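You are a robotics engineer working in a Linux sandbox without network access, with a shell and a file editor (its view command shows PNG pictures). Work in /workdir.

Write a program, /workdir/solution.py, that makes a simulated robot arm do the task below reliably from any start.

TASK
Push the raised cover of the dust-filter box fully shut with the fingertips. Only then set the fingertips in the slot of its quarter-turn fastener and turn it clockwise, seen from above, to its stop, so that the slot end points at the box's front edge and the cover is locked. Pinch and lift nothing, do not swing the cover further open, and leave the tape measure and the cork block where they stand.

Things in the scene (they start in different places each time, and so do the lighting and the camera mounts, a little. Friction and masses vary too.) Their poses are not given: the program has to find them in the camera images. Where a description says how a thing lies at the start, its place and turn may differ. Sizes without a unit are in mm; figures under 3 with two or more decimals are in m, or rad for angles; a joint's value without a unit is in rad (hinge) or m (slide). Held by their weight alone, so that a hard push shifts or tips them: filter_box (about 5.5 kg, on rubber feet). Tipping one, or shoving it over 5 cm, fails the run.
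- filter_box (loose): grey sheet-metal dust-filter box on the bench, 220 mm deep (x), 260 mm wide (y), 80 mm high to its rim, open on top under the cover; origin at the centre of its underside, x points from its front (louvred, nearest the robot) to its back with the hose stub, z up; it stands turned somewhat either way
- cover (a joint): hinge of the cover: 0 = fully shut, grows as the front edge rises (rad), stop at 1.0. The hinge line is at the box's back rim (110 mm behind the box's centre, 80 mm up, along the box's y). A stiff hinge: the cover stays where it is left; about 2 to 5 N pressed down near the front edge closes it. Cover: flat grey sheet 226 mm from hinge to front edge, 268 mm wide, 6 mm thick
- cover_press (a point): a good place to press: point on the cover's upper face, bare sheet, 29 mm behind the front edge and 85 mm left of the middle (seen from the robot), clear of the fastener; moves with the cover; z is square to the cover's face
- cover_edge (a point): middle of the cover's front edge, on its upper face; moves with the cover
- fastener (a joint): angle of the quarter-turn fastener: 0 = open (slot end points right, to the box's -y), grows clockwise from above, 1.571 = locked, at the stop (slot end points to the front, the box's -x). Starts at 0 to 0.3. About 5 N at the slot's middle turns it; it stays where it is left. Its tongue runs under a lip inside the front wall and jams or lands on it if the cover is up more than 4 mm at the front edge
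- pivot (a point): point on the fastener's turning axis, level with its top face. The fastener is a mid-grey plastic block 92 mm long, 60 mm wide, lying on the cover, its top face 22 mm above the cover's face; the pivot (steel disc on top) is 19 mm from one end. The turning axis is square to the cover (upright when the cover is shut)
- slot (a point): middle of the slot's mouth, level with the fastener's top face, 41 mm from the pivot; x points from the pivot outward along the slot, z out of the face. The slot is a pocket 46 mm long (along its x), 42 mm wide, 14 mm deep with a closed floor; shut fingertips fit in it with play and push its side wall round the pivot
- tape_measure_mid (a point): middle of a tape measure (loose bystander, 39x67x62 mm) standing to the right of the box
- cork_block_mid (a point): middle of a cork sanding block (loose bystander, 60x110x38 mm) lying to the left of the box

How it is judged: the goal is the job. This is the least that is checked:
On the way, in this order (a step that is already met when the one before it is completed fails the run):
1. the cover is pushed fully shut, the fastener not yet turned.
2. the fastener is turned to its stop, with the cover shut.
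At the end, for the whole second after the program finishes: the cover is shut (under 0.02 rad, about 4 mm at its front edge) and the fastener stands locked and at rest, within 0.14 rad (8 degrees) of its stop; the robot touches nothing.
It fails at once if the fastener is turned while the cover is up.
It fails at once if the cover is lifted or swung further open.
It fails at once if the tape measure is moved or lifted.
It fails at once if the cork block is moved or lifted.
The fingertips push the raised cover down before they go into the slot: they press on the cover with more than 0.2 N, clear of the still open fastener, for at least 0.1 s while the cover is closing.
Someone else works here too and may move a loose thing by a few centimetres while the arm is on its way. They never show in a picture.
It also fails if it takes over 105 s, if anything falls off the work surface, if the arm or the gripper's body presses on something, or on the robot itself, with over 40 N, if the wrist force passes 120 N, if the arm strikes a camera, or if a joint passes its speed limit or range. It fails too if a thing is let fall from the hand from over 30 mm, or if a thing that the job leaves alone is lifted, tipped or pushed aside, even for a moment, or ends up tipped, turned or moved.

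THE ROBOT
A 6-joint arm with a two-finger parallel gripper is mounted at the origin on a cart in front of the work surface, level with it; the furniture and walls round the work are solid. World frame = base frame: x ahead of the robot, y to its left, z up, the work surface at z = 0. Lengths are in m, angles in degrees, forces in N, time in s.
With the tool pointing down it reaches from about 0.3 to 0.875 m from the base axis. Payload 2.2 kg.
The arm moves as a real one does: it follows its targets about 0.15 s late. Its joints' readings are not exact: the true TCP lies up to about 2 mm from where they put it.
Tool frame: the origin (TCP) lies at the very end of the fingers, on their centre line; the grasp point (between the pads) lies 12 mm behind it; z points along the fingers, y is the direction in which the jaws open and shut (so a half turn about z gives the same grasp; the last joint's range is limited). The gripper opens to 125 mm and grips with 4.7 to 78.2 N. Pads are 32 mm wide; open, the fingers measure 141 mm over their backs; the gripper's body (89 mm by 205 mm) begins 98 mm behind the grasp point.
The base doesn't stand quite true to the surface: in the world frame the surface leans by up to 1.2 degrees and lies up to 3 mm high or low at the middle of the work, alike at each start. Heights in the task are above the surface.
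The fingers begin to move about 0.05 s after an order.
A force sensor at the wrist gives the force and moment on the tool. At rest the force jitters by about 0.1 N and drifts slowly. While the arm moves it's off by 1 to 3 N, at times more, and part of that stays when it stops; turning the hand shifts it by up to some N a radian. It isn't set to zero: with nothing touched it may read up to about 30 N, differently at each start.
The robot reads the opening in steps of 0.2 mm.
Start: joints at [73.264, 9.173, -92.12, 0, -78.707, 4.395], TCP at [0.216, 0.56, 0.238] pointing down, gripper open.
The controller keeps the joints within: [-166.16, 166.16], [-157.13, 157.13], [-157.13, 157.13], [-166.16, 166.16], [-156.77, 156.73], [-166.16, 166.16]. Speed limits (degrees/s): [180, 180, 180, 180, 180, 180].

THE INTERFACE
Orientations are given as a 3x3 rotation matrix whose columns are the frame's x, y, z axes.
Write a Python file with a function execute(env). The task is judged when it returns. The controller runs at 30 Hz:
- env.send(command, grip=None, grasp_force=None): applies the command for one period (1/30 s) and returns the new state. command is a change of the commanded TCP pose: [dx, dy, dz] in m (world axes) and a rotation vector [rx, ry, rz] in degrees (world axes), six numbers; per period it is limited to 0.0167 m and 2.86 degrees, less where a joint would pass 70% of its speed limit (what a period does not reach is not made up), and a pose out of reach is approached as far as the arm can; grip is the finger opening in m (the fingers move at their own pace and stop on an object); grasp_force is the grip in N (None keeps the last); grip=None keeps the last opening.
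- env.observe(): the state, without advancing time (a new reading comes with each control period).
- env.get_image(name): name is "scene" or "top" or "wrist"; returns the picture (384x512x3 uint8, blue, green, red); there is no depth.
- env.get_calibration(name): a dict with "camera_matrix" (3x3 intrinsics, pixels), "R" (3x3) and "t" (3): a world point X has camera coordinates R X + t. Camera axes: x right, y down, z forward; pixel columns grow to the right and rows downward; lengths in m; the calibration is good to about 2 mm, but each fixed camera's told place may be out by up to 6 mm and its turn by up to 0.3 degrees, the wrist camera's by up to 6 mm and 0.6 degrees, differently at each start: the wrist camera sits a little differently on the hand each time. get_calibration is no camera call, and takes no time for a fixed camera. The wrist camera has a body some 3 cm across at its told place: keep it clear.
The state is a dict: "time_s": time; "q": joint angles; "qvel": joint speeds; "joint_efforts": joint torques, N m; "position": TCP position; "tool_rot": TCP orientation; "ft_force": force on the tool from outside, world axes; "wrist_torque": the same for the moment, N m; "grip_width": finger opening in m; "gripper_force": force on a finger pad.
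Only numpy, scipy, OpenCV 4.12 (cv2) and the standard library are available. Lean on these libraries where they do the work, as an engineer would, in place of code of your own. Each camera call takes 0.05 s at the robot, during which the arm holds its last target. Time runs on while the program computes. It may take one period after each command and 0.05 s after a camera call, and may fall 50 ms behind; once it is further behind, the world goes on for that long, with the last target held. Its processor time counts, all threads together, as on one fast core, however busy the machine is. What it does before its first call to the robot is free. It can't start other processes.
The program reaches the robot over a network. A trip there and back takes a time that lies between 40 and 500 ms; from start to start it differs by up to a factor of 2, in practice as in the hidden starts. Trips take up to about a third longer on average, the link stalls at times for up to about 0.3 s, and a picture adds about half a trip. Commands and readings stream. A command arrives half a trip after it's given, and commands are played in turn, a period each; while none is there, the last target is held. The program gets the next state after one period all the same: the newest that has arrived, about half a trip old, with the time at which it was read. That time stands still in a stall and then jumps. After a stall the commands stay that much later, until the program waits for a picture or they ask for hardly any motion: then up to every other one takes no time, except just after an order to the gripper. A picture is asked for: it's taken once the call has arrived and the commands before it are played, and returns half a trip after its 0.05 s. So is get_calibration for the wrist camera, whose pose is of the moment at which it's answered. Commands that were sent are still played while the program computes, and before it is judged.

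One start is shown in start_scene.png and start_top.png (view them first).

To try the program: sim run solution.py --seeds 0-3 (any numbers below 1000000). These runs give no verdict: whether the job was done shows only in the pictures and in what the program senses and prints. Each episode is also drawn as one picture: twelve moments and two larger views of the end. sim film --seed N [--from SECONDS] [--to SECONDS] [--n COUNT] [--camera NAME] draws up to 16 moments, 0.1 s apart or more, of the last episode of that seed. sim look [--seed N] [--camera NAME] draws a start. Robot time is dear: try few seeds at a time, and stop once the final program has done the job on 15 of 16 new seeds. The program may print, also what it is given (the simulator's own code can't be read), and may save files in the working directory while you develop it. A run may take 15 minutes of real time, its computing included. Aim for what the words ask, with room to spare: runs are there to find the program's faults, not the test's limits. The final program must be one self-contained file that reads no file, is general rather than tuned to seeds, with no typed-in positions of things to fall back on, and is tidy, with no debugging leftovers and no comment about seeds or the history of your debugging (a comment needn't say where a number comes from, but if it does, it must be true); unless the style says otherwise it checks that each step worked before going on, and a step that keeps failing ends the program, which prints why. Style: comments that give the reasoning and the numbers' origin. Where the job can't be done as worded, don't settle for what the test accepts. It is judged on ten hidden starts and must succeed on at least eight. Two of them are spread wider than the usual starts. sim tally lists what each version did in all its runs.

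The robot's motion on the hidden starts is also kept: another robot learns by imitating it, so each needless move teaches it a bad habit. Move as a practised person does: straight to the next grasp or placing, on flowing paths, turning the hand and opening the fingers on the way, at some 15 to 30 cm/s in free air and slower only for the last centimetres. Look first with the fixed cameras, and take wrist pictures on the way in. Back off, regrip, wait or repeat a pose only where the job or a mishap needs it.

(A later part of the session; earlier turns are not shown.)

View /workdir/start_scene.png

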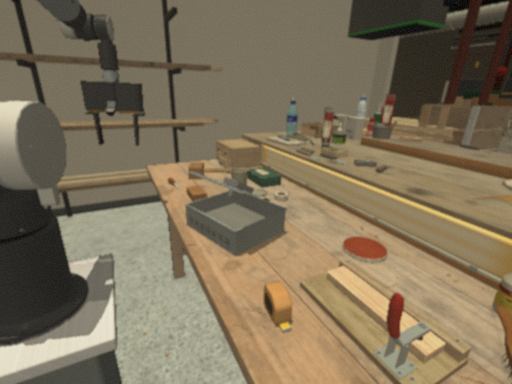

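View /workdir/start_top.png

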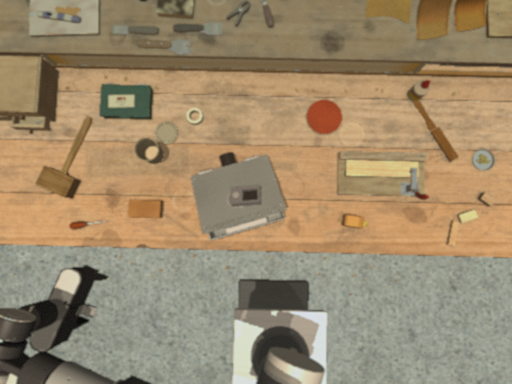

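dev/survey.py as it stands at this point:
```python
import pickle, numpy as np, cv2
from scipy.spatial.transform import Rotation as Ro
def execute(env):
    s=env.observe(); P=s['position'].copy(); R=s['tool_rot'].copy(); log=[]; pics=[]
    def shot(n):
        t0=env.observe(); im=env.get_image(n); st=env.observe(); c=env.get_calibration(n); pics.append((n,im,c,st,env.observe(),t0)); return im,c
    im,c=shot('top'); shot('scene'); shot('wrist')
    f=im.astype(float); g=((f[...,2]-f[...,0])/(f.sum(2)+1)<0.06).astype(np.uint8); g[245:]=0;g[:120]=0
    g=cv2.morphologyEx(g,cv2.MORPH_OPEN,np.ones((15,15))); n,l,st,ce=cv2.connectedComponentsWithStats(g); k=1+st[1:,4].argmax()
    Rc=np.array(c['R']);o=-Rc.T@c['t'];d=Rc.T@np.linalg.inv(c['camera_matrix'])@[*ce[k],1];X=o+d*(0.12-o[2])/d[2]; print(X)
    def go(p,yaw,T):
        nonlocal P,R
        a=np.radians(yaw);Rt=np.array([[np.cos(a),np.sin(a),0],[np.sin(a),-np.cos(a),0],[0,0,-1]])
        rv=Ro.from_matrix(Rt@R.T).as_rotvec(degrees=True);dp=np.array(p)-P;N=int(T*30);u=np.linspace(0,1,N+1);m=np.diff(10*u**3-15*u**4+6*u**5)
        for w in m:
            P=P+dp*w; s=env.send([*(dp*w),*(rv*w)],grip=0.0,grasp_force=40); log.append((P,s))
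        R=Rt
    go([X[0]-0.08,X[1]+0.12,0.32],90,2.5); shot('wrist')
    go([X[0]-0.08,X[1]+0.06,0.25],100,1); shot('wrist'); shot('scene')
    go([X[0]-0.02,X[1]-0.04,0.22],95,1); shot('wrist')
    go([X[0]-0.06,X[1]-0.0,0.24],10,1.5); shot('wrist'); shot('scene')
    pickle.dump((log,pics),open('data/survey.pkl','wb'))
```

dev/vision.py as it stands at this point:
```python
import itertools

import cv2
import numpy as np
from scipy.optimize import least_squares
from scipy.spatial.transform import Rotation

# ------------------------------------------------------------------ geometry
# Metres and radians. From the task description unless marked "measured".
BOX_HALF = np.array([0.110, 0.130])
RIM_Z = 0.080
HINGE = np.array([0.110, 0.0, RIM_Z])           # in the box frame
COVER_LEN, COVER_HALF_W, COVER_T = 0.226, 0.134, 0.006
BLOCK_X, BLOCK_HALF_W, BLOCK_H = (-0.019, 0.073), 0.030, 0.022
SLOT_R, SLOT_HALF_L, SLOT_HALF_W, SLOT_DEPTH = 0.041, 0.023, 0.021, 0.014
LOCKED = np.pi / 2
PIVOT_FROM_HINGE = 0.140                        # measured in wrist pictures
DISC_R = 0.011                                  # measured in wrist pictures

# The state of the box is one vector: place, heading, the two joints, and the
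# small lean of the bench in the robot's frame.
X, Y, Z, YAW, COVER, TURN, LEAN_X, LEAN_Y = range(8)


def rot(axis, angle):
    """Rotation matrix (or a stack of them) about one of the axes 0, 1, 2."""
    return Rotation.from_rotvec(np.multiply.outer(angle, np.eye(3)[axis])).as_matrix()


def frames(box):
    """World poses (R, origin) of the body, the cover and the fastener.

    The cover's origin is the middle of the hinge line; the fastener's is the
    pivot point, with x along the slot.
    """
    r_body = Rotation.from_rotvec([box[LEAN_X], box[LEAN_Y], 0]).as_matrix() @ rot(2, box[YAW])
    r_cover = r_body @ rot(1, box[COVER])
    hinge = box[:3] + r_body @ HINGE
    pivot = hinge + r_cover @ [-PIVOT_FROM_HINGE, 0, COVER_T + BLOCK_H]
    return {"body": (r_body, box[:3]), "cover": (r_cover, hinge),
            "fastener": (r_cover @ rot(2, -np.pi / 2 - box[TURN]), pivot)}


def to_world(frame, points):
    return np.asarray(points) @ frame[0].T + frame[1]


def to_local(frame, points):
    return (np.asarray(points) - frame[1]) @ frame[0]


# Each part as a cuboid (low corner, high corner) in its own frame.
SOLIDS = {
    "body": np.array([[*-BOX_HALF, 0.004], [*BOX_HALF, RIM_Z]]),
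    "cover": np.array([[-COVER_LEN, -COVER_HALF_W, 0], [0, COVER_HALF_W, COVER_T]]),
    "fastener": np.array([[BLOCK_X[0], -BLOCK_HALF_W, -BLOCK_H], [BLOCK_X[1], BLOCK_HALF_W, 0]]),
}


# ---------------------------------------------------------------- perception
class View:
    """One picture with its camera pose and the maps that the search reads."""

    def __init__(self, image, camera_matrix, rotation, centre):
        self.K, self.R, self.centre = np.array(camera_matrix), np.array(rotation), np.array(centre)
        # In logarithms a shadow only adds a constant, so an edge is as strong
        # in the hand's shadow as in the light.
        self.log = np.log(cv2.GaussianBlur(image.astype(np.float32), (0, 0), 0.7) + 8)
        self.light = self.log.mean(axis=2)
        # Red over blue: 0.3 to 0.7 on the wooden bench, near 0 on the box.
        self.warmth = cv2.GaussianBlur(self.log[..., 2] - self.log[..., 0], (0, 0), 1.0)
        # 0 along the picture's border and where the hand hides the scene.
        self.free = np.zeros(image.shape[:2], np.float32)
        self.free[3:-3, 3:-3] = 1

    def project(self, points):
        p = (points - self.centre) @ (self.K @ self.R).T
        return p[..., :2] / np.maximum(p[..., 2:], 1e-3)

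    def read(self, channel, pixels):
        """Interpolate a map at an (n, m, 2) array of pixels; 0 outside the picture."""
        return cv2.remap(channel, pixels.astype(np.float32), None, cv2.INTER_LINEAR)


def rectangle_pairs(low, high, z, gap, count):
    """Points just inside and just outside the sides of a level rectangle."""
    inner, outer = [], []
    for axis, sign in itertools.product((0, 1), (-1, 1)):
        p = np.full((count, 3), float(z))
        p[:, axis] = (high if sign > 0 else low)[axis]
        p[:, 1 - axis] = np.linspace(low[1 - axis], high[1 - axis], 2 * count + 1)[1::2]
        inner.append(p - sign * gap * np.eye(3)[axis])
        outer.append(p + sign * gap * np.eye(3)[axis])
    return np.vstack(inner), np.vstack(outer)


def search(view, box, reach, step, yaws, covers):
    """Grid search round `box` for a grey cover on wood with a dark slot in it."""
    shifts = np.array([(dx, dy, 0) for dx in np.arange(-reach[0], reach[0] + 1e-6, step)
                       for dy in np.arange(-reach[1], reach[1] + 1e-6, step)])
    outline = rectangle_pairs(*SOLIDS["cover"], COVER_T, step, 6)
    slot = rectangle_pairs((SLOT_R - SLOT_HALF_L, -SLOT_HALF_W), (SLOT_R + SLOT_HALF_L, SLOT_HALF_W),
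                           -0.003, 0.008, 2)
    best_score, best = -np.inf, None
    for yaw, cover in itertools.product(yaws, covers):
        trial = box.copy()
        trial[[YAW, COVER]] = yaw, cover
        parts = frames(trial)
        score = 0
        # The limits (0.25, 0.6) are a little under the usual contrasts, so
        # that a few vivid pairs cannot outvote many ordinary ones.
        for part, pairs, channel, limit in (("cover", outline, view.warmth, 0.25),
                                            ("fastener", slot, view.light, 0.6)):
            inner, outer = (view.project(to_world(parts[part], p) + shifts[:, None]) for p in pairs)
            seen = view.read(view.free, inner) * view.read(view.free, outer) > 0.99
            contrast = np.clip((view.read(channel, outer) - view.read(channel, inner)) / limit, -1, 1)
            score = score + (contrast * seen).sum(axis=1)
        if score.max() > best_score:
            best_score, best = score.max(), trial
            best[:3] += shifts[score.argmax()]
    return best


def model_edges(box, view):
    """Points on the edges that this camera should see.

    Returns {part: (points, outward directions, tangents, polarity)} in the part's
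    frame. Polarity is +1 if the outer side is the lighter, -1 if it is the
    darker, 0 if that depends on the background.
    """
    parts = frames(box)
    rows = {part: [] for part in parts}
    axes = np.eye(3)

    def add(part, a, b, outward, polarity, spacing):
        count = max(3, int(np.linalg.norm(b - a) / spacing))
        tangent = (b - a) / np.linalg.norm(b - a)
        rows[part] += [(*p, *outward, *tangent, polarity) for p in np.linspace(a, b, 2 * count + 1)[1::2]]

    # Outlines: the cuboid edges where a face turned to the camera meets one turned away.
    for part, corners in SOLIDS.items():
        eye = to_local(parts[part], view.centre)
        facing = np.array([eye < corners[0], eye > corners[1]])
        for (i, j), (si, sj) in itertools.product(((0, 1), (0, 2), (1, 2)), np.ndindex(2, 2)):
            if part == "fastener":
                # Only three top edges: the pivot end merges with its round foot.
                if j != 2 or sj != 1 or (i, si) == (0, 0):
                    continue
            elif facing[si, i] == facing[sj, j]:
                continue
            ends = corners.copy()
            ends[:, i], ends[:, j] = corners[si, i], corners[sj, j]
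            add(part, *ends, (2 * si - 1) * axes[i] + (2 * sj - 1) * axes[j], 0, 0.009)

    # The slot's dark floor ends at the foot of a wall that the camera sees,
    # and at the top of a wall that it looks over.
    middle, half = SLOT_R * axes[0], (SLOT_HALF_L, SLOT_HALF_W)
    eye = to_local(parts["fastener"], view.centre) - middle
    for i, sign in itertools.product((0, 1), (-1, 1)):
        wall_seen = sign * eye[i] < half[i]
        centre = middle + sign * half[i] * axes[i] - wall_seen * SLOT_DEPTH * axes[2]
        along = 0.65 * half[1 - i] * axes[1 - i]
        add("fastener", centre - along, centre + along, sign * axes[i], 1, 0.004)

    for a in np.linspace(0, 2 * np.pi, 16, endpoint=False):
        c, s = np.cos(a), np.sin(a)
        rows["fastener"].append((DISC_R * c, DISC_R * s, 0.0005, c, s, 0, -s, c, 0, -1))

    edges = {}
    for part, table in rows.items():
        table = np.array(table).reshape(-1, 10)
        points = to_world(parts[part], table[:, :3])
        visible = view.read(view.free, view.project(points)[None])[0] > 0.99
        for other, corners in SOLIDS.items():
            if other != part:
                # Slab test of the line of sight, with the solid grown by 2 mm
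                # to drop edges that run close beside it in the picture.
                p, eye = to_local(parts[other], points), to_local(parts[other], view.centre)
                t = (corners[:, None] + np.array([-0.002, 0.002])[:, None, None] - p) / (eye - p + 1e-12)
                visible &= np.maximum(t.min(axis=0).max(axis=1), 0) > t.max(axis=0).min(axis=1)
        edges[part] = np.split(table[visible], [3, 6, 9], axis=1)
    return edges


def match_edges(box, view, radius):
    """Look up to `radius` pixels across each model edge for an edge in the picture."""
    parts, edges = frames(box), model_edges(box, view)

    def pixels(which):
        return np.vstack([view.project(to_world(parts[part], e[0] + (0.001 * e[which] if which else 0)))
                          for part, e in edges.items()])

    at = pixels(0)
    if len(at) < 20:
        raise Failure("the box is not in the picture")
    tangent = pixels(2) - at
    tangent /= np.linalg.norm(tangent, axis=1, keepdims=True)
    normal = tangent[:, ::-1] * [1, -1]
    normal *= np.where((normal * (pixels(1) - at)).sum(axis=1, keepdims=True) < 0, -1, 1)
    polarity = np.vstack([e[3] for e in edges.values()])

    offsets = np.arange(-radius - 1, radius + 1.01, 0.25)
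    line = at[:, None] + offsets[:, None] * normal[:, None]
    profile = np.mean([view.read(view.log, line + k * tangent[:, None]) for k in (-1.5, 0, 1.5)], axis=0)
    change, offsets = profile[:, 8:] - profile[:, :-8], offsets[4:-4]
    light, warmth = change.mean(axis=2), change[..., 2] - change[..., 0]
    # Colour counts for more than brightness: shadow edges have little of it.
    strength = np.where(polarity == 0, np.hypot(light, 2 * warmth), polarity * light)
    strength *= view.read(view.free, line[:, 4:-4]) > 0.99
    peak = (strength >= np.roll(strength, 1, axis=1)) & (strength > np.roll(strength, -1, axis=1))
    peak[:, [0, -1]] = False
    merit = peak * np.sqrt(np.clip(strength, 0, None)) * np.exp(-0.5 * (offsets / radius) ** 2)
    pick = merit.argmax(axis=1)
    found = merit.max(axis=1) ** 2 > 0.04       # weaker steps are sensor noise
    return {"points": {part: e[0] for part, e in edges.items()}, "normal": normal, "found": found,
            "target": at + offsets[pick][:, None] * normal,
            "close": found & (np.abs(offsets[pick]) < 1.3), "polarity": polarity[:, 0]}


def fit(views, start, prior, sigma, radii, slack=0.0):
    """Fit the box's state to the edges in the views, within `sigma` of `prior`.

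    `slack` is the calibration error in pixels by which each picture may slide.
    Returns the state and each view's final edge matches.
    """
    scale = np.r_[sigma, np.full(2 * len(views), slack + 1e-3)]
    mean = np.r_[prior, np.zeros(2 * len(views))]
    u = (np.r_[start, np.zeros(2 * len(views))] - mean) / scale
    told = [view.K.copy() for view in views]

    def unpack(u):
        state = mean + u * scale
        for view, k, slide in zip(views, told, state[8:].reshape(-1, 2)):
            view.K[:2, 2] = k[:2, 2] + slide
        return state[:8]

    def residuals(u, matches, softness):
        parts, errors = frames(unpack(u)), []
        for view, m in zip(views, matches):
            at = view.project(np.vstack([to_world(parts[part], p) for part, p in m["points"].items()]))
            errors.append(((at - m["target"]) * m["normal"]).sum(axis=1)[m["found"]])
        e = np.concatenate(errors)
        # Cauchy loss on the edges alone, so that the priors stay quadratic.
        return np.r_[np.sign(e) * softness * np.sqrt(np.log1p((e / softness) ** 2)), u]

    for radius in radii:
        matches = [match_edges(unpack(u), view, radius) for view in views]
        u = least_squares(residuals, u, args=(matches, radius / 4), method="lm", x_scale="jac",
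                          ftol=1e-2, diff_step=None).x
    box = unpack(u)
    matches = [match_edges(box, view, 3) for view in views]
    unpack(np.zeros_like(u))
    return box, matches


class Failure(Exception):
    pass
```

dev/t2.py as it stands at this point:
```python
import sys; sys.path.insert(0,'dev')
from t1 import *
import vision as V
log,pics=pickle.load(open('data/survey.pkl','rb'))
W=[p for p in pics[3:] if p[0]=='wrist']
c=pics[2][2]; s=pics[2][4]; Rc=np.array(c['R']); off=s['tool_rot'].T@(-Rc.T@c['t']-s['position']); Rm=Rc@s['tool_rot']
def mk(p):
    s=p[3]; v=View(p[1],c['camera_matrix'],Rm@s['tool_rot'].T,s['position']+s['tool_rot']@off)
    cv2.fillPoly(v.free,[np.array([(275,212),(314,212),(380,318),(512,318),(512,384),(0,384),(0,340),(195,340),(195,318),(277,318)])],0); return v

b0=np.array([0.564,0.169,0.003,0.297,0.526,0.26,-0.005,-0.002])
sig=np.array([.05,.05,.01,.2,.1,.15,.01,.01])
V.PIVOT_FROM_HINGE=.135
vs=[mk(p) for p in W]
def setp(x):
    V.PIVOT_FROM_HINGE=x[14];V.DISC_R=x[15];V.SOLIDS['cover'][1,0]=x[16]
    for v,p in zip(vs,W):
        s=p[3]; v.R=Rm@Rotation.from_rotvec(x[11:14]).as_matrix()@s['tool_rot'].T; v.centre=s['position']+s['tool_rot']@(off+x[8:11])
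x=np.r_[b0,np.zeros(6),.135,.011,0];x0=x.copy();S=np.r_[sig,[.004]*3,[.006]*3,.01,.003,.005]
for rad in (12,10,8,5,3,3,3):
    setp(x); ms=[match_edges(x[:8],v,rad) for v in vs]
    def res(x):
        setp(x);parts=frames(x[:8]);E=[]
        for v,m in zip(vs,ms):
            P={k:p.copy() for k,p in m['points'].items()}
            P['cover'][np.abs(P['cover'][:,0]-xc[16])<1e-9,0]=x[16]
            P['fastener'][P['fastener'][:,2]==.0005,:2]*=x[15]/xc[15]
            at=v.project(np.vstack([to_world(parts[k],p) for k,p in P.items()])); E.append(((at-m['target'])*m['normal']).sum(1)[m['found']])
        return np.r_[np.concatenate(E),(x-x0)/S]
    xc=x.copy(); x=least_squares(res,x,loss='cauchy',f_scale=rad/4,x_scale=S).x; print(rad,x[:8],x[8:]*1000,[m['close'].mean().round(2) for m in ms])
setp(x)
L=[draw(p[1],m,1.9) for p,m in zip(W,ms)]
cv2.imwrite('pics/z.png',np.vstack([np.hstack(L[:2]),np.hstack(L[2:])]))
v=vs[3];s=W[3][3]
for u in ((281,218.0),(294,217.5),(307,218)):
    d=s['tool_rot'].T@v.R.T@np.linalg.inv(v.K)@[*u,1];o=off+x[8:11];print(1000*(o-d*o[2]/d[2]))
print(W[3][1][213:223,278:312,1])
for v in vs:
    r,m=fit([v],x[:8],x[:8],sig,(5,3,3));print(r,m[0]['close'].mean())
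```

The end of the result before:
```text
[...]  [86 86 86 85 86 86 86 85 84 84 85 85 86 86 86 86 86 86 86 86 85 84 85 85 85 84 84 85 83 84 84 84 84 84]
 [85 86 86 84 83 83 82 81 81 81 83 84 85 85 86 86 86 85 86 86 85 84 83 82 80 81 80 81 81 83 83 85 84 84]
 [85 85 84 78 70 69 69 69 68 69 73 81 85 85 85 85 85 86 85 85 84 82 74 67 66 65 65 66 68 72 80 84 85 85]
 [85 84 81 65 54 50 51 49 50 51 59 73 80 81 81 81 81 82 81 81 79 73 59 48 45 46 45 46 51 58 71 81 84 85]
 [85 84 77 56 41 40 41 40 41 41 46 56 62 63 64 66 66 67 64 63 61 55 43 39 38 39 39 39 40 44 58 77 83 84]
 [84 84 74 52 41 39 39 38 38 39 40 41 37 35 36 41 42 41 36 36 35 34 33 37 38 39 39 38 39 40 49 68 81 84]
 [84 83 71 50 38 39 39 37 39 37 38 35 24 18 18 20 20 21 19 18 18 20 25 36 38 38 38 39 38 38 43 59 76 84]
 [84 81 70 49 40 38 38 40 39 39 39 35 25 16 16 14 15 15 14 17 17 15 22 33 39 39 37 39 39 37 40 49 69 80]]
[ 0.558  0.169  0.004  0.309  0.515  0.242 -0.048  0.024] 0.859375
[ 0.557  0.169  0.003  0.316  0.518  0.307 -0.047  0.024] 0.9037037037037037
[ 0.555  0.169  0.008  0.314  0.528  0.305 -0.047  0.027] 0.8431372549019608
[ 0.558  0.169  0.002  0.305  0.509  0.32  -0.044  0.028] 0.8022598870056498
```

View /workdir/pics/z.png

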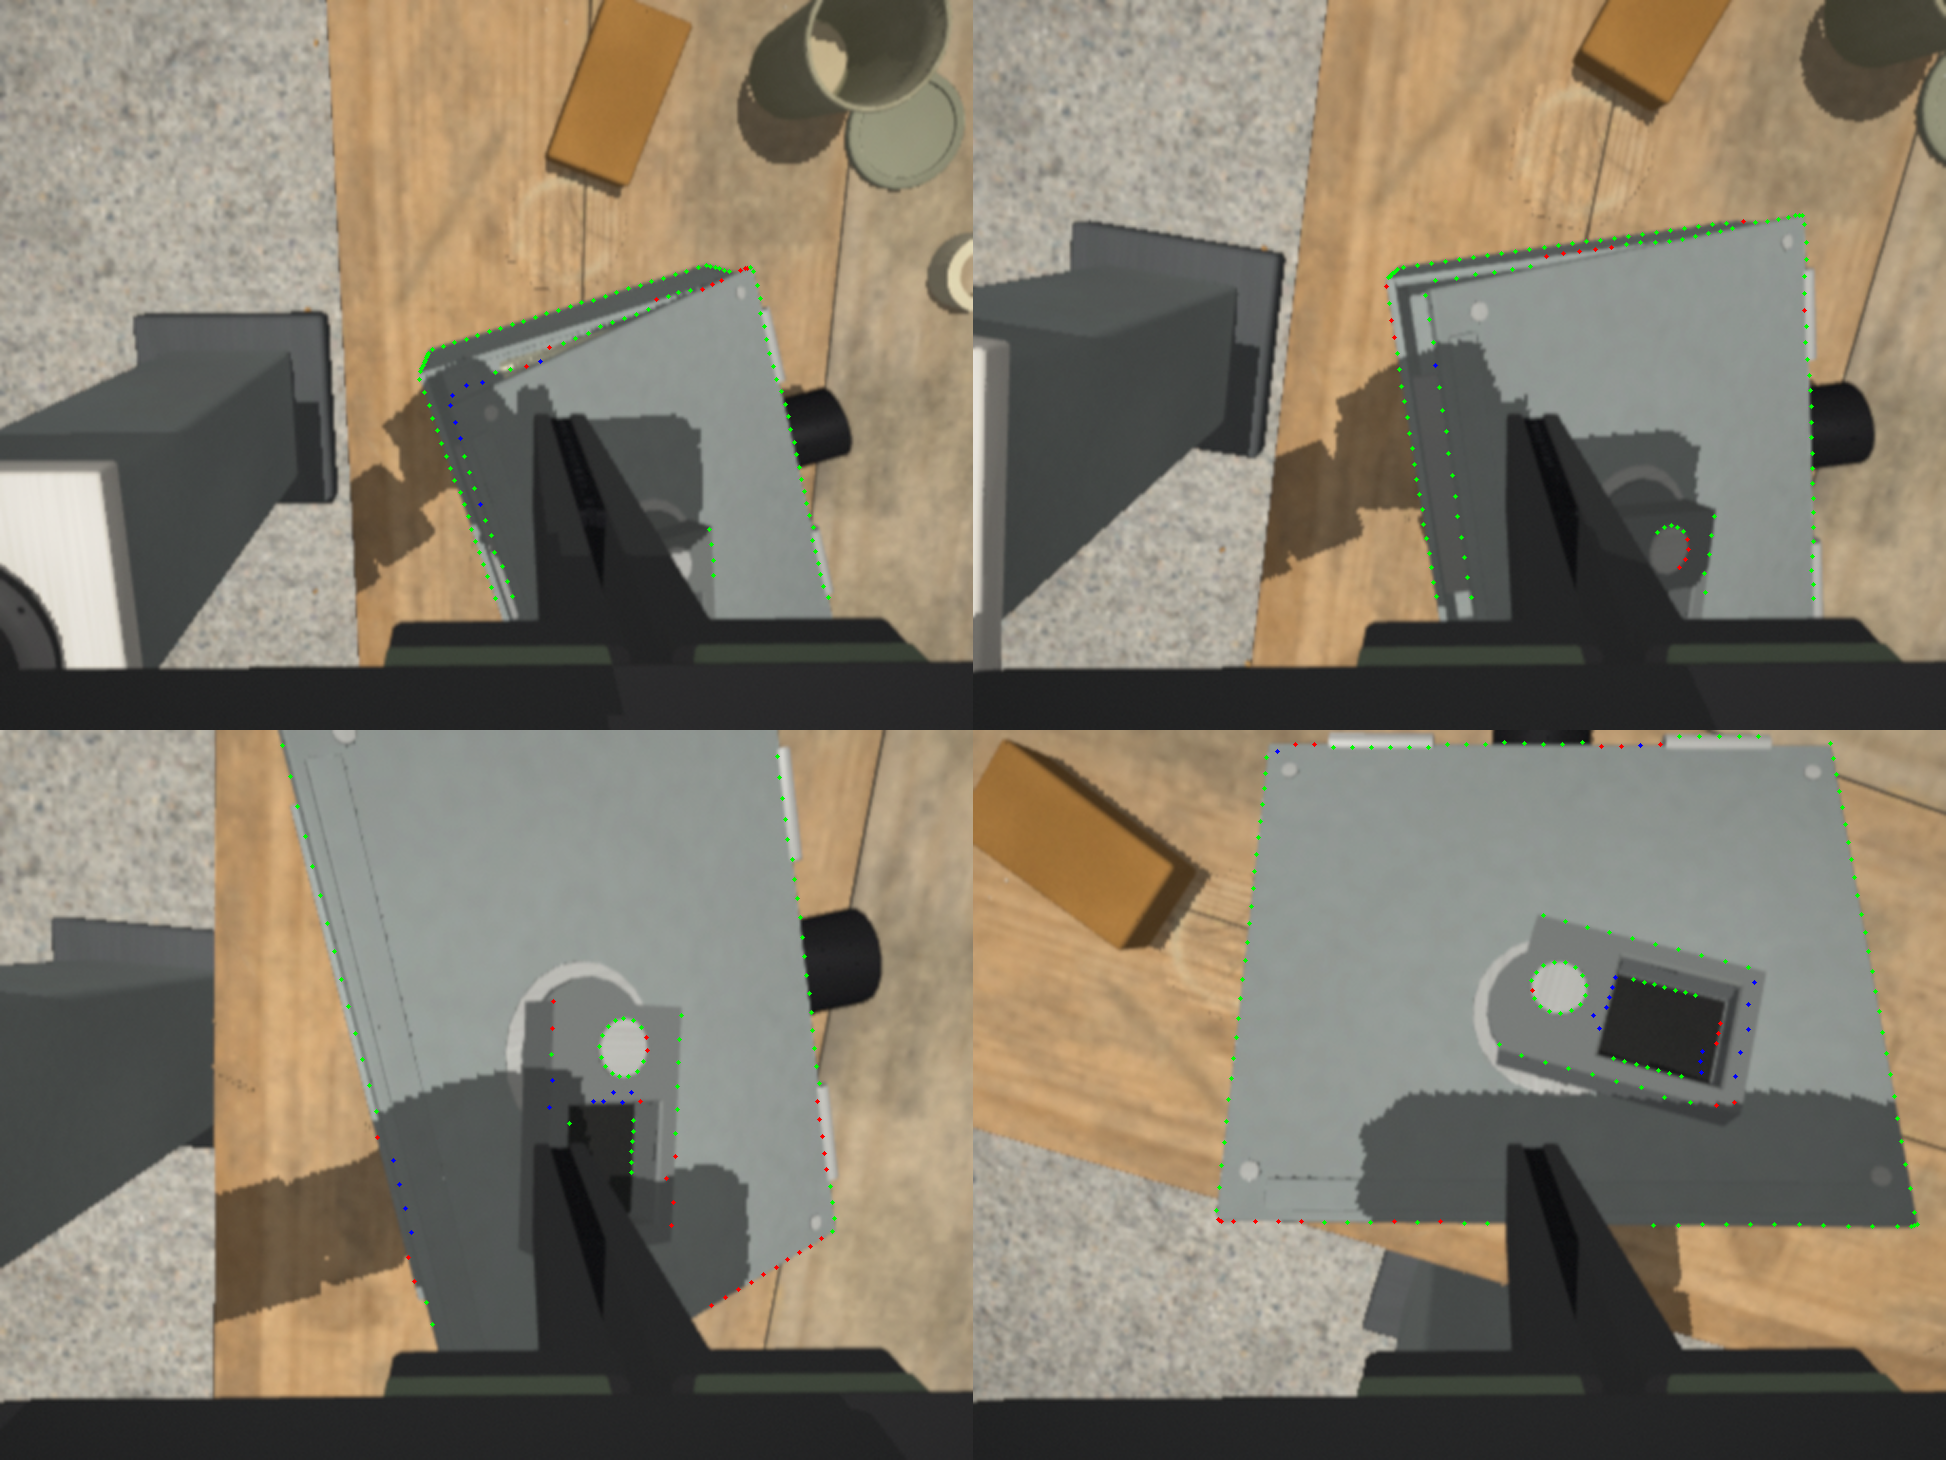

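```bash
cd /workdir; cat > dev/t3.py <<'E'
import pickle,cv2,numpy as np
np.set_printoptions(precision=2,suppress=True,linewidth=150)
log,pics=pickle.load(open('data/survey.pkl','rb'))
im=pics[7][1];K=np.array(pics[7][2]['camera_matrix'])
L=np.log(im.astype(np.float32)+8)
def edge(a,b,r=4,n=25):
    a,b=np.array(a,float),np.array(b,float);t=(b-a)/np.linalg.norm(b-a);nn=np.array([-t[1],t[0]]);o=np.arange(-r,r+.01,.1)
    P=np.linspace(a,b,n);g=cv2.remap(cv2.GaussianBlur(L,(0,0),.7),(P[:,None]+o[:,None]*nn).astype(np.float32),None,cv2.INTER_CUBIC)
    d=np.linalg.norm(g[:,10:]-g[:,:-10],axis=2);Q=P+o[5:-5][d.argmax(1)][:,None]*nn
    v=cv2.fitLine(Q.astype(np.float32),cv2.DIST_HUBER,0.3,.01,.01).ravel();l=np.array([-v[1],v[0],v[1]*v[2]-v[0]*v[3]]);print((Q@l[:2]+l[2])[::2]);return l
l=edge((155,12),(129,254));r=edge((453,12),(495,256));f=edge((133,258),(490,260));b=edge((160,7),(448,8),3)
X=lambda a,b:(np.cross(a,b)[:2]/np.cross(a,b)[2])
C=np.array([X(l,b),X(r,b),X(r,f),X(l,f)]);print(C)
for Ln in (220,223,226,229,232):
    O=np.array([[Ln-226,134,0],[Ln-226,-134,0],[-226,-134,0],[-226,134,0.]])
    ok,rv,tv=cv2.solvePnP(O,C,K,None);print(Ln,(cv2.projectPoints(O,rv,tv,K,None)[0][:,0]-C).ravel())
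    R=cv2.Rodrigues(rv)[0];o=-R.T@tv.ravel()
    Rw=np.array(pics[7][2]['R']).T@R; print('axes',Rw.ravel()*100, 'hinge', np.array(pics[7][2]['R']).T@(tv.ravel()-1000*pics[7][2]['t']))
    for nm,u,z in (('disc',(308.2,135.2),22),('c1',(297.5,97),22),('c2',(417,127),22),('m1',(340,120),22),('m2',(404,135.5),22),('m3',(393.5,188.5),22),('m4',(328,170.5),22)):
        d=R.T@np.linalg.inv(K)@[*u,1];print(nm,(o+d*(z-o[2])/d[2])[:2],end=' ')
    print()
E
python3 dev/t3.py
```

```text
[-0.24  0.04  0.12  0.01 -0.01  0.08 -0.04 -0.06 -0.07  0.01  0.1  -0.42 -0.24]
[-0.13  0.1  -0.06  0.07  0.3   0.33 -0.03  0.   -0.27  0.37  0.    0.03 -0.03]
[ 0.93  0.94  0.04 -0.25 -0.35  0.36 -4.04  0.27 -0.02  0.08 -0.01 -0.01 -0.  ]
[-0.14 -0.03  1.88  1.78 -0.11 -0.71 -0.6   0.11  0.01  1.82  1.93 -0.17 -0.26]
[[155.22   6.82]
 [451.4    7.77]
 [496.7  261.16]
 [127.19 257.92]]
220 [-2.48  0.88  2.44  1.68 -0.21 -1.35  0.24 -0.74]
axes [ 83.6  -27.6   47.42  23.77  96.11  14.05 -49.46  -0.48  86.91] hinge [665.08 200.21  89.06]
disc [-138.69    2.79] c1 [-107.25    9.89] c2 [-131.53  -77.86] m1 [-126.23  -21.25] m2 [-138.43  -67.54] m3 [-179.09  -55.94] m4 [-166.01  -10.46] 
223 [-1.33  0.45  1.22  0.83 -0.09 -0.61  0.17 -0.43]
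axes [ 83.21 -27.64  48.08  23.49  96.1   14.59 -50.24  -0.85  86.46] hinge [663.78 199.7   87.37]
disc [-138.1     2.49] c1 [-106.38    9.62] c2 [-130.9   -78.35] m1 [-125.54  -21.63] m2 [-137.85  -68.  ] m3 [-178.73  -56.31] m4 [-165.61  -10.8 ] 
226 [-0.18  0.04  0.01  0.03  0.04  0.08  0.1  -0.14]
axes [ 82.81 -27.68  48.74  23.22  96.09  15.11 -51.02  -1.2   86.  ] hinge [662.5  199.2   85.71]
disc [-137.54    2.2 ] c1 [-105.52    9.37] c2 [-130.29  -78.82] m1 [-124.88  -21.99] m2 [-137.29  -68.44] m3 [-178.4   -56.65] m4 [-165.23  -11.11] 
229 [ 0.96 -0.36 -1.2  -0.73  0.18  0.74  0.02  0.13]
axes [ 82.41 -27.71  49.41  22.95  96.07  15.61 -51.79  -1.52  85.53] hinge [661.23 198.69  84.07]
disc [-137.      1.94] c1 [-104.69    9.14] c2 [-129.7   -79.27] m1 [-124.24  -22.33] m2 [-136.75  -68.86] m3 [-178.09  -56.97] m4 [-164.87  -11.4 ] 
232 [ 2.1  -0.75 -2.41 -1.44  0.33  1.36 -0.07  0.37]
axes [ 82.   -27.74  50.07  22.68  96.06  16.08 -52.56  -1.83  85.05] hinge [659.98 198.18  82.46]
disc [-136.47    1.69] c1 [-103.87    8.92] c2 [-129.13  -79.71] m1 [-123.61  -22.66] m2 [-136.23  -69.26] m3 [-177.81  -57.27] m4 [-164.54  -11.68]
```

```bash
cd /workdir; python3 - <<'E'
s=open('dev/vision.py').read()
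s=s.replace("DISC_R = 0.011 ","DISC_X, DISC_Z = -0.003, 0.002\nDISC_R = 0.011 ").replace("(DISC_R * c, DISC_R * s, 0.0005,","(DISC_X + DISC_R * c, DISC_R * s, DISC_Z,")
open('dev/vision.py','w').write(s)
s=open('dev/t2.py').read()
s=s.replace("V.SOLIDS['cover'][1,0]=x[16]","V.DISC_X=x[16];V.DISC_Z=x[17]").replace(".135,.011,0]",".14,.011,-.003,.002]").replace(".01,.003,.005]",".005,.003,.005,.003]")
s=s.replace("P['cover'][np.abs(P['cover'][:,0]-xc[16])<1e-9,0]=x[16]","k=P['fastener'][:,2]==xc[17]").replace("P['fastener'][P['fastener'][:,2]==.0005,:2]*=x[15]/xc[15]","P['fastener'][k]=(P['fastener'][k]-[xc[16],0,xc[17]])*x[15]/xc[15]+[x[16],0,x[17]]")
s=s.replace("0.564,0.169,0.003,0.297,0.526,0.26,-0.005,-0.002","0.558,0.169,0.001,0.29,0.535,0.28,-0.012,-0.002").replace("(12,10,8,5,3,3,3)","(12,10,8,8,8,5,5,5,3,3,3)")
s=s.replace("np.concatenate(E),(x-x0)/S]","(lambda e:np.sign(e)*rad/4*np.sqrt(np.log1p((e*4/rad)**2)))(np.concatenate(E)),(x-x0)/S]").replace("loss='cauchy',f_scale=rad/4,","")
open('dev/t2.py','w').write(s)
E
OMP_NUM_THREADS=1 python3 dev/t2.py | grep -v '^ \[8'
```

View /workdir/pics/z.png

```text
12 [ 0.561  0.17   0.002  0.312  0.509  0.278 -0.035 -0.02 ] [ -1.248  -4.794   0.293   1.361 -13.951  15.7   139.26   10.208   0.344   6.501] [np.float64(0.16), np.float64(0.14), np.float64(0.04), np.float64(0.23)]
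10 [ 0.559  0.17   0.003  0.316  0.496  0.285 -0.045 -0.   ] [  1.154  -3.563   0.459  -3.39   -9.602  16.14  138.374  10.726   1.638   5.328] [np.float64(0.64), np.float64(0.46), np.float64(0.26), np.float64(0.67)]
8 [ 0.559  0.17   0.004  0.308  0.495  0.29  -0.046  0.011] [  4.074  -3.569   0.571  -0.892  -4.087   9.341 138.006  10.738   1.117   3.787] [np.float64(0.64), np.float64(0.44), np.float64(0.28), np.float64(0.74)]
8 [ 0.559  0.17   0.004  0.303  0.497  0.29  -0.042  0.015] [  5.168  -3.971   0.607   1.447  -2.072   6.366 138.361  10.754   0.213   3.236] [np.float64(0.67), np.float64(0.54), np.float64(0.4), np.float64(0.74)]
8 [ 0.559  0.17   0.004  0.3    0.497  0.288 -0.039  0.017] [  5.007  -4.03    0.639   1.947  -2.499   4.955 138.685  10.758  -0.225   3.338] [np.float64(0.67), np.float64(0.59), np.float64(0.53), np.float64(0.75)]
5 [ 0.559  0.17   0.003  0.301  0.504  0.292 -0.041  0.012] [  5.806  -3.584   0.47    1.157  -0.739   4.998 138.6    10.732   0.01    3.283] [np.float64(0.72), np.float64(0.65), np.float64(0.51), np.float64(0.77)]
5 [ 0.559  0.169  0.003  0.299  0.505  0.294 -0.042  0.011] [  5.634  -3.762   0.46    2.295  -1.084   2.862 138.593  10.774   0.064   3.269] [np.float64(0.7), np.float64(0.66), np.float64(0.54), np.float64(0.76)]
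5 [ 0.559  0.169  0.003  0.299  0.505  0.293 -0.042  0.011] [  5.66   -3.649   0.449   1.921  -0.922   2.916 138.598  10.75    0.085   3.302] [np.float64(0.71), np.float64(0.67), np.float64(0.5), np.float64(0.76)]
3 [ 0.56   0.169  0.002  0.303  0.516  0.298 -0.042  0.004] [  7.049  -3.553   0.238   1.619   2.215   6.147 138.463  10.821   0.24    3.106] [np.float64(0.8), np.float64(0.72), np.float64(0.55), np.float64(0.76)]
3 [ 0.56   0.169  0.002  0.305  0.516  0.295 -0.041  0.005] [  7.526  -3.48    0.25    0.995   3.268   7.493 138.532  10.844   0.18    3.021] [np.float64(0.77), np.float64(0.79), np.float64(0.73), np.float64(0.8)]
3 [ 0.56   0.17   0.002  0.306  0.515  0.294 -0.04   0.006] [  7.796  -3.387   0.269   0.729   3.675   8.422 138.596  10.818  -0.048   2.916] [np.float64(0.77), np.float64(0.8), np.float64(0.75), np.float64(0.79)]
[18.319 -9.118  0.   ]
[18.685 -1.589  0.   ]
[18.442  5.961  0.   ]
[[86 86 86 85 86 86 86 86 86 86 86 85 85 85 86 85 86 86 86 86 86 85 84 84 84 85 83 85 84 84 84 85 85 84]
[ 0.559  0.17   0.005  0.305  0.523  0.25  -0.043  0.008] 0.8671875
[ 0.559  0.17   0.003  0.311  0.519  0.28  -0.044  0.008] 0.8560606060606061
[ 0.558  0.171  0.006  0.312  0.528  0.279 -0.035  0.008] 0.8365384615384616
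[ 0.56   0.169  0.001  0.3    0.52   0.301 -0.039  0.007] 0.8248587570621468
```

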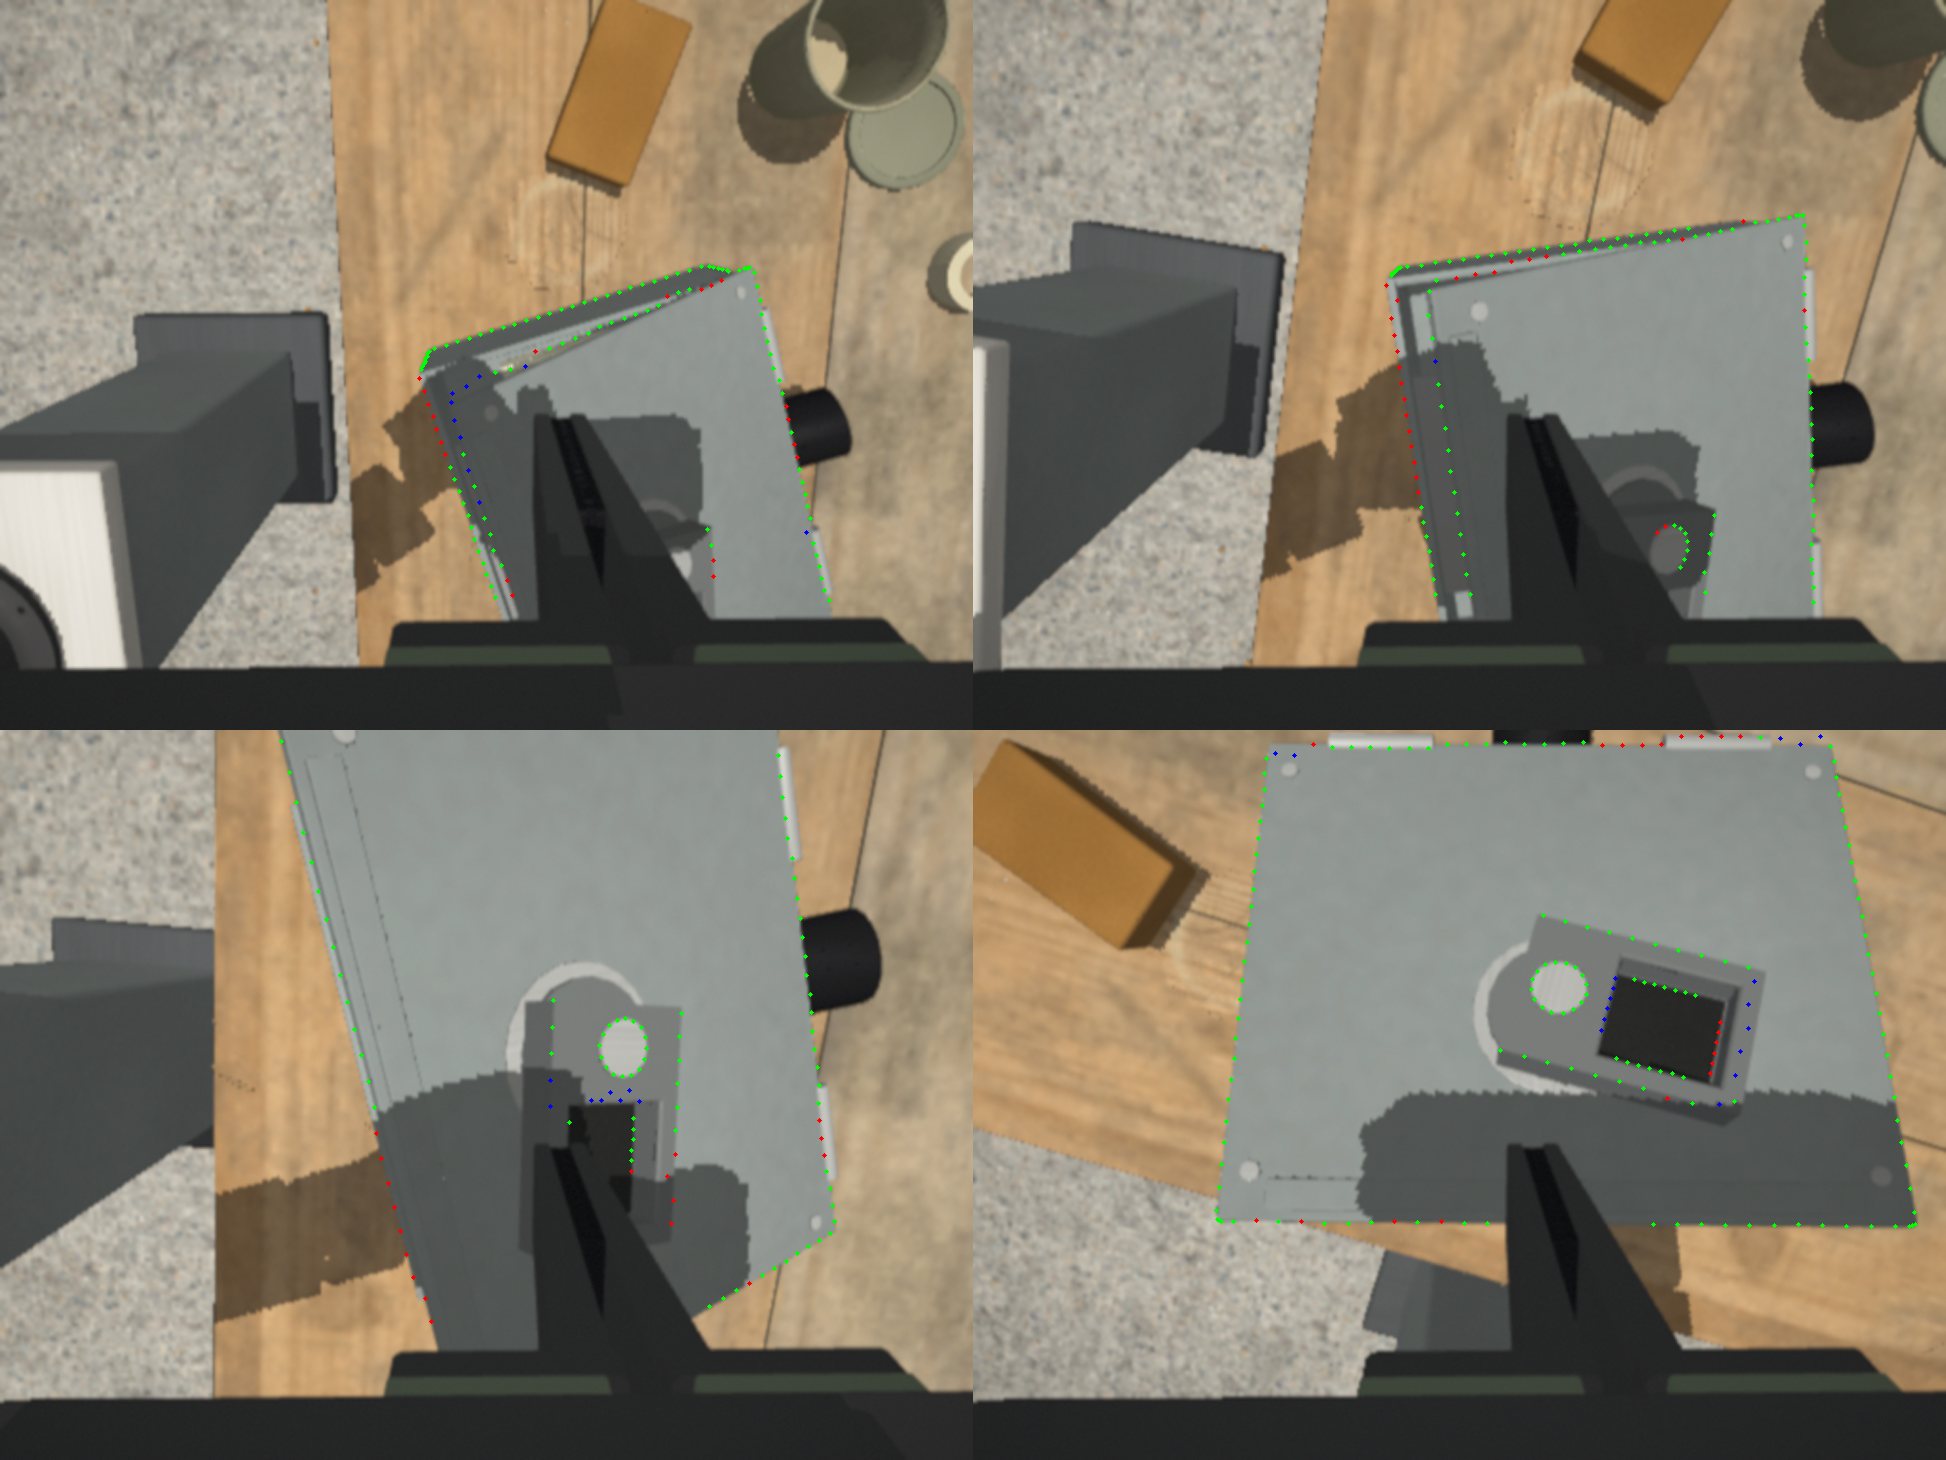

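```bash
cd /workdir; cat > dev/motion.py <<'E'


def locate_from_afar(env):
    """Find the box and its cover's angle with the two fixed cameras."""
    views = []
    for name in ("top", "scene"):
        cal = env.get_calibration(name)
        views.append(View(env.get_image(name), cal["camera_matrix"], cal["R"],
                          -np.transpose(cal["R"]) @ cal["t"]))
    # First the whole of the arm's reach in front of the cart, then closely round the best place.
    box = np.zeros(8)
    box[[X, COVER, TURN]] = 0.6, 0.4, 0.15
    box = search(views[0], box, (0.3, 0.45), 0.02, np.radians(np.arange(-60, 61, 20)), [0.4])
    box = search(views[0], box, (0.03, 0.03), 0.006, np.radians(np.arange(-72, 73, 4)), [0.3, 0.6])
    sigma = [0.05, 0.05, 0.003, 0.2, 0.3, 0.15, 0.007, 0.007]
    fits = []
    for angle in np.arange(0.1, 0.95, 0.1):
        start = box.copy()
        start[COVER] = angle
        fits.append(fit(views, start, box, sigma, (5, 3), slack=2.0))
    box, matches = max(fits, key=lambda f: support(f[1]))
    if support(matches) < MIN_SUPPORT:
        raise Failure("the fixed cameras do not show the box")
    return box


MIN_SUPPORT = 0.6


def support(matches):
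    return np.mean([m["close"].mean() for m in matches])


TIP_HALF = 0.016
TIP_OUTLINE = np.array([(-13, 0), (13, 0), (32, 30), (-14, 30)])
HAND_OUTLINE = np.array([(-19, -6), (18, -6), (92, 92), (300, 92), (300, 250), (-350, 250),
                         (-350, 112), (-105, 112), (-100, 92), (-22, 92)])


class WristCamera:
    def __init__(self, env):
        self.env = env
        cal = env.get_calibration("wrist")
        state = env.observe()
        self.K = np.array(cal["camera_matrix"])
        self.R = cal["R"] @ state["tool_rot"]
        self.centre = (-np.transpose(cal["R"]) @ cal["t"] - state["position"]) @ state["tool_rot"]

    def look(self):
        image = self.env.get_image("wrist")
        state = self.env.observe()
        hand = state["tool_rot"], state["position"]
        view = View(image, self.K, self.R @ hand[0].T, to_world(hand, self.centre))
        tip = to_world(hand, [TIP_HALF, 0, 0])
        u, v = np.rint(view.project(tip)).astype(int)
        finger = np.median(view.light[v + 70:v + 90, u + 8:u + 32])
        dark = np.clip((finger + 0.55 - view.light) / 0.4, 0, 1).astype(np.float32)
        template = cv2.fillPoly(np.zeros((38, 64), np.float32), [TIP_OUTLINE + (22, 8)], 1)
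        reach = 24
        window = dark[v - 8 - reach:v + 30 + reach, u - 22 - reach:u + 42 + reach]
        misfit, _, corner, _ = cv2.minMaxLoc(cv2.matchTemplate(window, template, cv2.TM_SQDIFF))
        pixel = np.array([u, v]) + corner - reach
        print('tip',pixel,misfit/template.size)
        ray = view.R.T @ np.linalg.solve(self.K, [pixel[0], pixel[1] - 0.5, 1])
        view.ray = ray / np.linalg.norm(ray)
        view.centre = tip - view.ray * np.linalg.norm(tip - view.centre)
        cv2.fillPoly(view.free, [HAND_OUTLINE + pixel], 0)
        return view, state


def locate_from_hand(view, box, sigma):
    start = search(view, box, (0.06, 0.06), 0.006, box[YAW] + np.radians(np.arange(-16, 17, 4)), [box[COVER]])
    box, matches = fit([view], start, start, sigma, (12, 8, 5, 3, 3))
    print(np.round(box,4), support(matches))
    if support(matches) < MIN_SUPPORT:
        raise Failure("the wrist camera does not show the box")
    return box


RATE = 30
UP = np.array([0, 0, 1.0])


class Arm:
    def __init__(self, env):
        self.env = env
        self.state = env.observe()
        tool_x = self.state["tool_rot"][:, 0]
        self.target = np.r_[self.state["position"], np.arctan2(tool_x[1], tool_x[0])]

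    def step(self, pose):
        change = pose - self.target
        self.state = self.env.send([*change[:3], 0, 0, np.degrees(change[3])], grip=0.0, grasp_force=40)
        self.target = np.array(pose)

    def follow(self, poses, speeds, end_speed=0.0):
        poses = np.vstack([self.target, poses])
        speeds = np.r_[0, np.broadcast_to(speeds, len(poses) - 1)]
        moves = np.diff(poses, axis=0)
        ds = np.hypot(np.linalg.norm(moves[:, :3], axis=1), 1e-6)
        speeds[1:] = np.minimum(speeds[1:], 1.2 * ds / (np.abs(moves[:, 3]) + 1e-9))
        speeds[-1] = end_speed
        s = np.r_[0, np.cumsum(ds)]
        speeds = np.sqrt(np.min(speeds ** 2 + 2 * 0.6 * np.abs(s[:, None] - s), axis=1))
        t = np.r_[0, np.cumsum(2 * ds / (speeds[1:] + speeds[:-1]))]
        ticks = np.linspace(0, t[-1], int(np.ceil(t[-1] * RATE)) + 1)[1:]
        for pose in np.transpose([np.interp(ticks, t, column) for column in poses.T]):
            self.step(pose)

    def hold(self, n):
        for _ in range(n): self.step(self.target)


def bezier(*points):
    return BPoly(np.array(points)[:, None], [0, 1])(np.linspace(0, 1, 80)[1:])


PRESS = np.array([-0.190, 0.075, COVER_T])


def press_pose(box, angle):
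    b = box.copy(); b[COVER] = angle
    p = to_world(frames(b)["cover"], PRESS)
    return np.r_[p + UP * TIP_HALF * np.tan(angle), box[YAW] - box[TURN]]


def slot_pose(box, turn, ahead, height):
    b = box.copy(); b[TURN] = turn
    return np.r_[to_world(frames(b)["fastener"], [0.044, -ahead, height]), box[YAW] - turn]

U = np.array([0,0,1.,0])
def execute(env):
    camera = WristCamera(env)
    box = locate_from_afar(env); print(np.round(box,4))
    arm = Arm(env)
    goal = press_pose(box, box[COVER]) + 0.07 * U
    a = arm.target
    arm.follow(bezier(a, a + (goal - a) / 3 + 0.04 * U, a + (goal - a) * 0.85 + 0.03 * U, goal), 0.28)
    arm.hold(4)
    view, state = camera.look()
    arm.target[:3] = state["position"]
    zero = state["ft_force"]
    box = locate_from_hand(view, box, [0.05, 0.05, 0.004, 0.2, 0.05, 0.1, 0.007, 0.007])
    touch = press_pose(box, box[COVER])
    down = bezier(arm.target, touch + 0.04 * U, touch + 0.02 * U, touch)
    arc = np.array([press_pose(box, a) for a in np.linspace(box[COVER], 0.04, 40)[1:]])
    arm.follow(np.vstack([down, arc]), np.r_[np.full(len(down)-15, 0.2), np.full(len(arc)+15, 0.08)], 0.008)
    for i in range(90):
        arm.step(arm.target - U * 0.008 / RATE)
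        if (arm.state["ft_force"] - zero)[2] > 12: break
    view, state = camera.look()
    box[COVER] = 0
    box = locate_from_hand(view, box, [0.05, 0.05, 0.01, 0.2, 1e-4, 0.03, 0.015, 0.015])
    gap = to_local(frames(box)["cover"], state["position"])[2] - COVER_T
    print('gap', gap)
    box[:3] += view.ray * gap / view.ray[2]
    over = slot_pose(box, box[TURN], 0, 0.010)
    a = arm.target
    hop = bezier(a, a + 0.07 * U, over + 0.04 * U, over)
    ins = np.linspace(over, slot_pose(box, box[TURN], 0, -0.009), 20)[1:]
    arm.follow(np.vstack([hop, ins]), np.r_[np.full(len(hop), 0.2), np.full(len(ins), 0.04)])
    arm.hold(20)
    #PROBE
    turns = np.linspace(box[TURN], LOCKED - 0.1, 60)
    arm.follow(np.array([slot_pose(box, f, min(0.005, 0.0003*(i+1)), -0.009) for i, f in enumerate(turns)]), 0.06, 0.006)
    f = turns[-1]; zero = arm.state["ft_force"]
    for i in range(70):
        f += 0.006 / RATE / 0.044
        arm.step(slot_pose(box, f, 0.005, -0.009))
        if (arm.state["ft_force"] - zero) @ rot(2, box[YAW])[:, 1] > 12: break
    print('f', f)
    arm.hold(30)
    free = slot_pose(box, LOCKED, 0, -0.009)
    arm.follow(np.linspace(arm.target, free, 10)[1:], 0.05)
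    arm.follow(np.linspace(arm.target, free + 0.09 * U, 20)[1:], 0.2)
    arm.hold(4)
    view, state = camera.look()
    box[TURN] = LOCKED
    locate_from_hand(view, box, [0.05, 0.05, 0.01, 0.2, 1e-4, 0.2, 0.015, 0.015])
E
cat > dev/wrap.py <<'E'

_execute = execute
def execute(env):
    import pickle, time
    log, pics = [], []
    class E:
        cmd = np.zeros(6)
        def send(s, c, **k):
            st = env.send(c, **k); s.cmd = s.cmd + c; log.append((s.cmd, st)); return st
        def observe(s): return env.observe()
        def get_calibration(s, n):
            c = env.get_calibration(n); pics.append(('cal', n, c, env.observe(), len(log))); return c
        def get_image(s, n):
            im = env.get_image(n); pics.append(('im', n, im, env.observe(), len(log))); return im
    try: _execute(E())
    finally:
        tag = '%d' % (int([p for p in pics if p[0]=='im'][0][2].sum()) % 100000); print('log', tag)
        pickle.dump((log, pics), open('data/run_%s.pkl' % tag, 'wb'))
E
sed -i 's/^from scipy.optimize/from scipy.interpolate import BPoly\nfrom scipy.optimize/' dev/vision.py
cat dev/vision.py dev/motion.py dev/wrap.py > dev/try.py; sim run dev/try.py --seeds 0
```

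```text
seed 0: ran (20.3 s, 0.54 s of it while the program computed)
  peaks (forces smoothed over 0.04 s; joint_speed as a share of its limit): {'wrist_N': 41.42, 'joint_speed': 0.41}
  printed:
    [ 0.5597  0.1676  0.0029  0.2946  0.5642  0.2795 -0.0041 -0.0067]
    tip [294 219] 0.01885527058651573
    [ 0.5635  0.1711 -0.001   0.3013  0.537   0.2847 -0.0067 -0.0066] 0.9562043795620438
    tip [294 219] 0.014452683298211349
    [ 0.5641  0.1711 -0.0008  0.303  -0.      0.265   0.0044 -0.0141] 0.9615384615384616
    gap 0.001180861814574049
    f 1.7889781449767206
    tip [296 225] 0.14690695310893812
    [ 0.5653  0.1653  0.0021  0.3014 -0.      1.5689 -0.0112 -0.0175] 0.9847328244274809
    log 211
seed 0 drawn, picture: /workdir/pics/film_14_0.png
1 run
```

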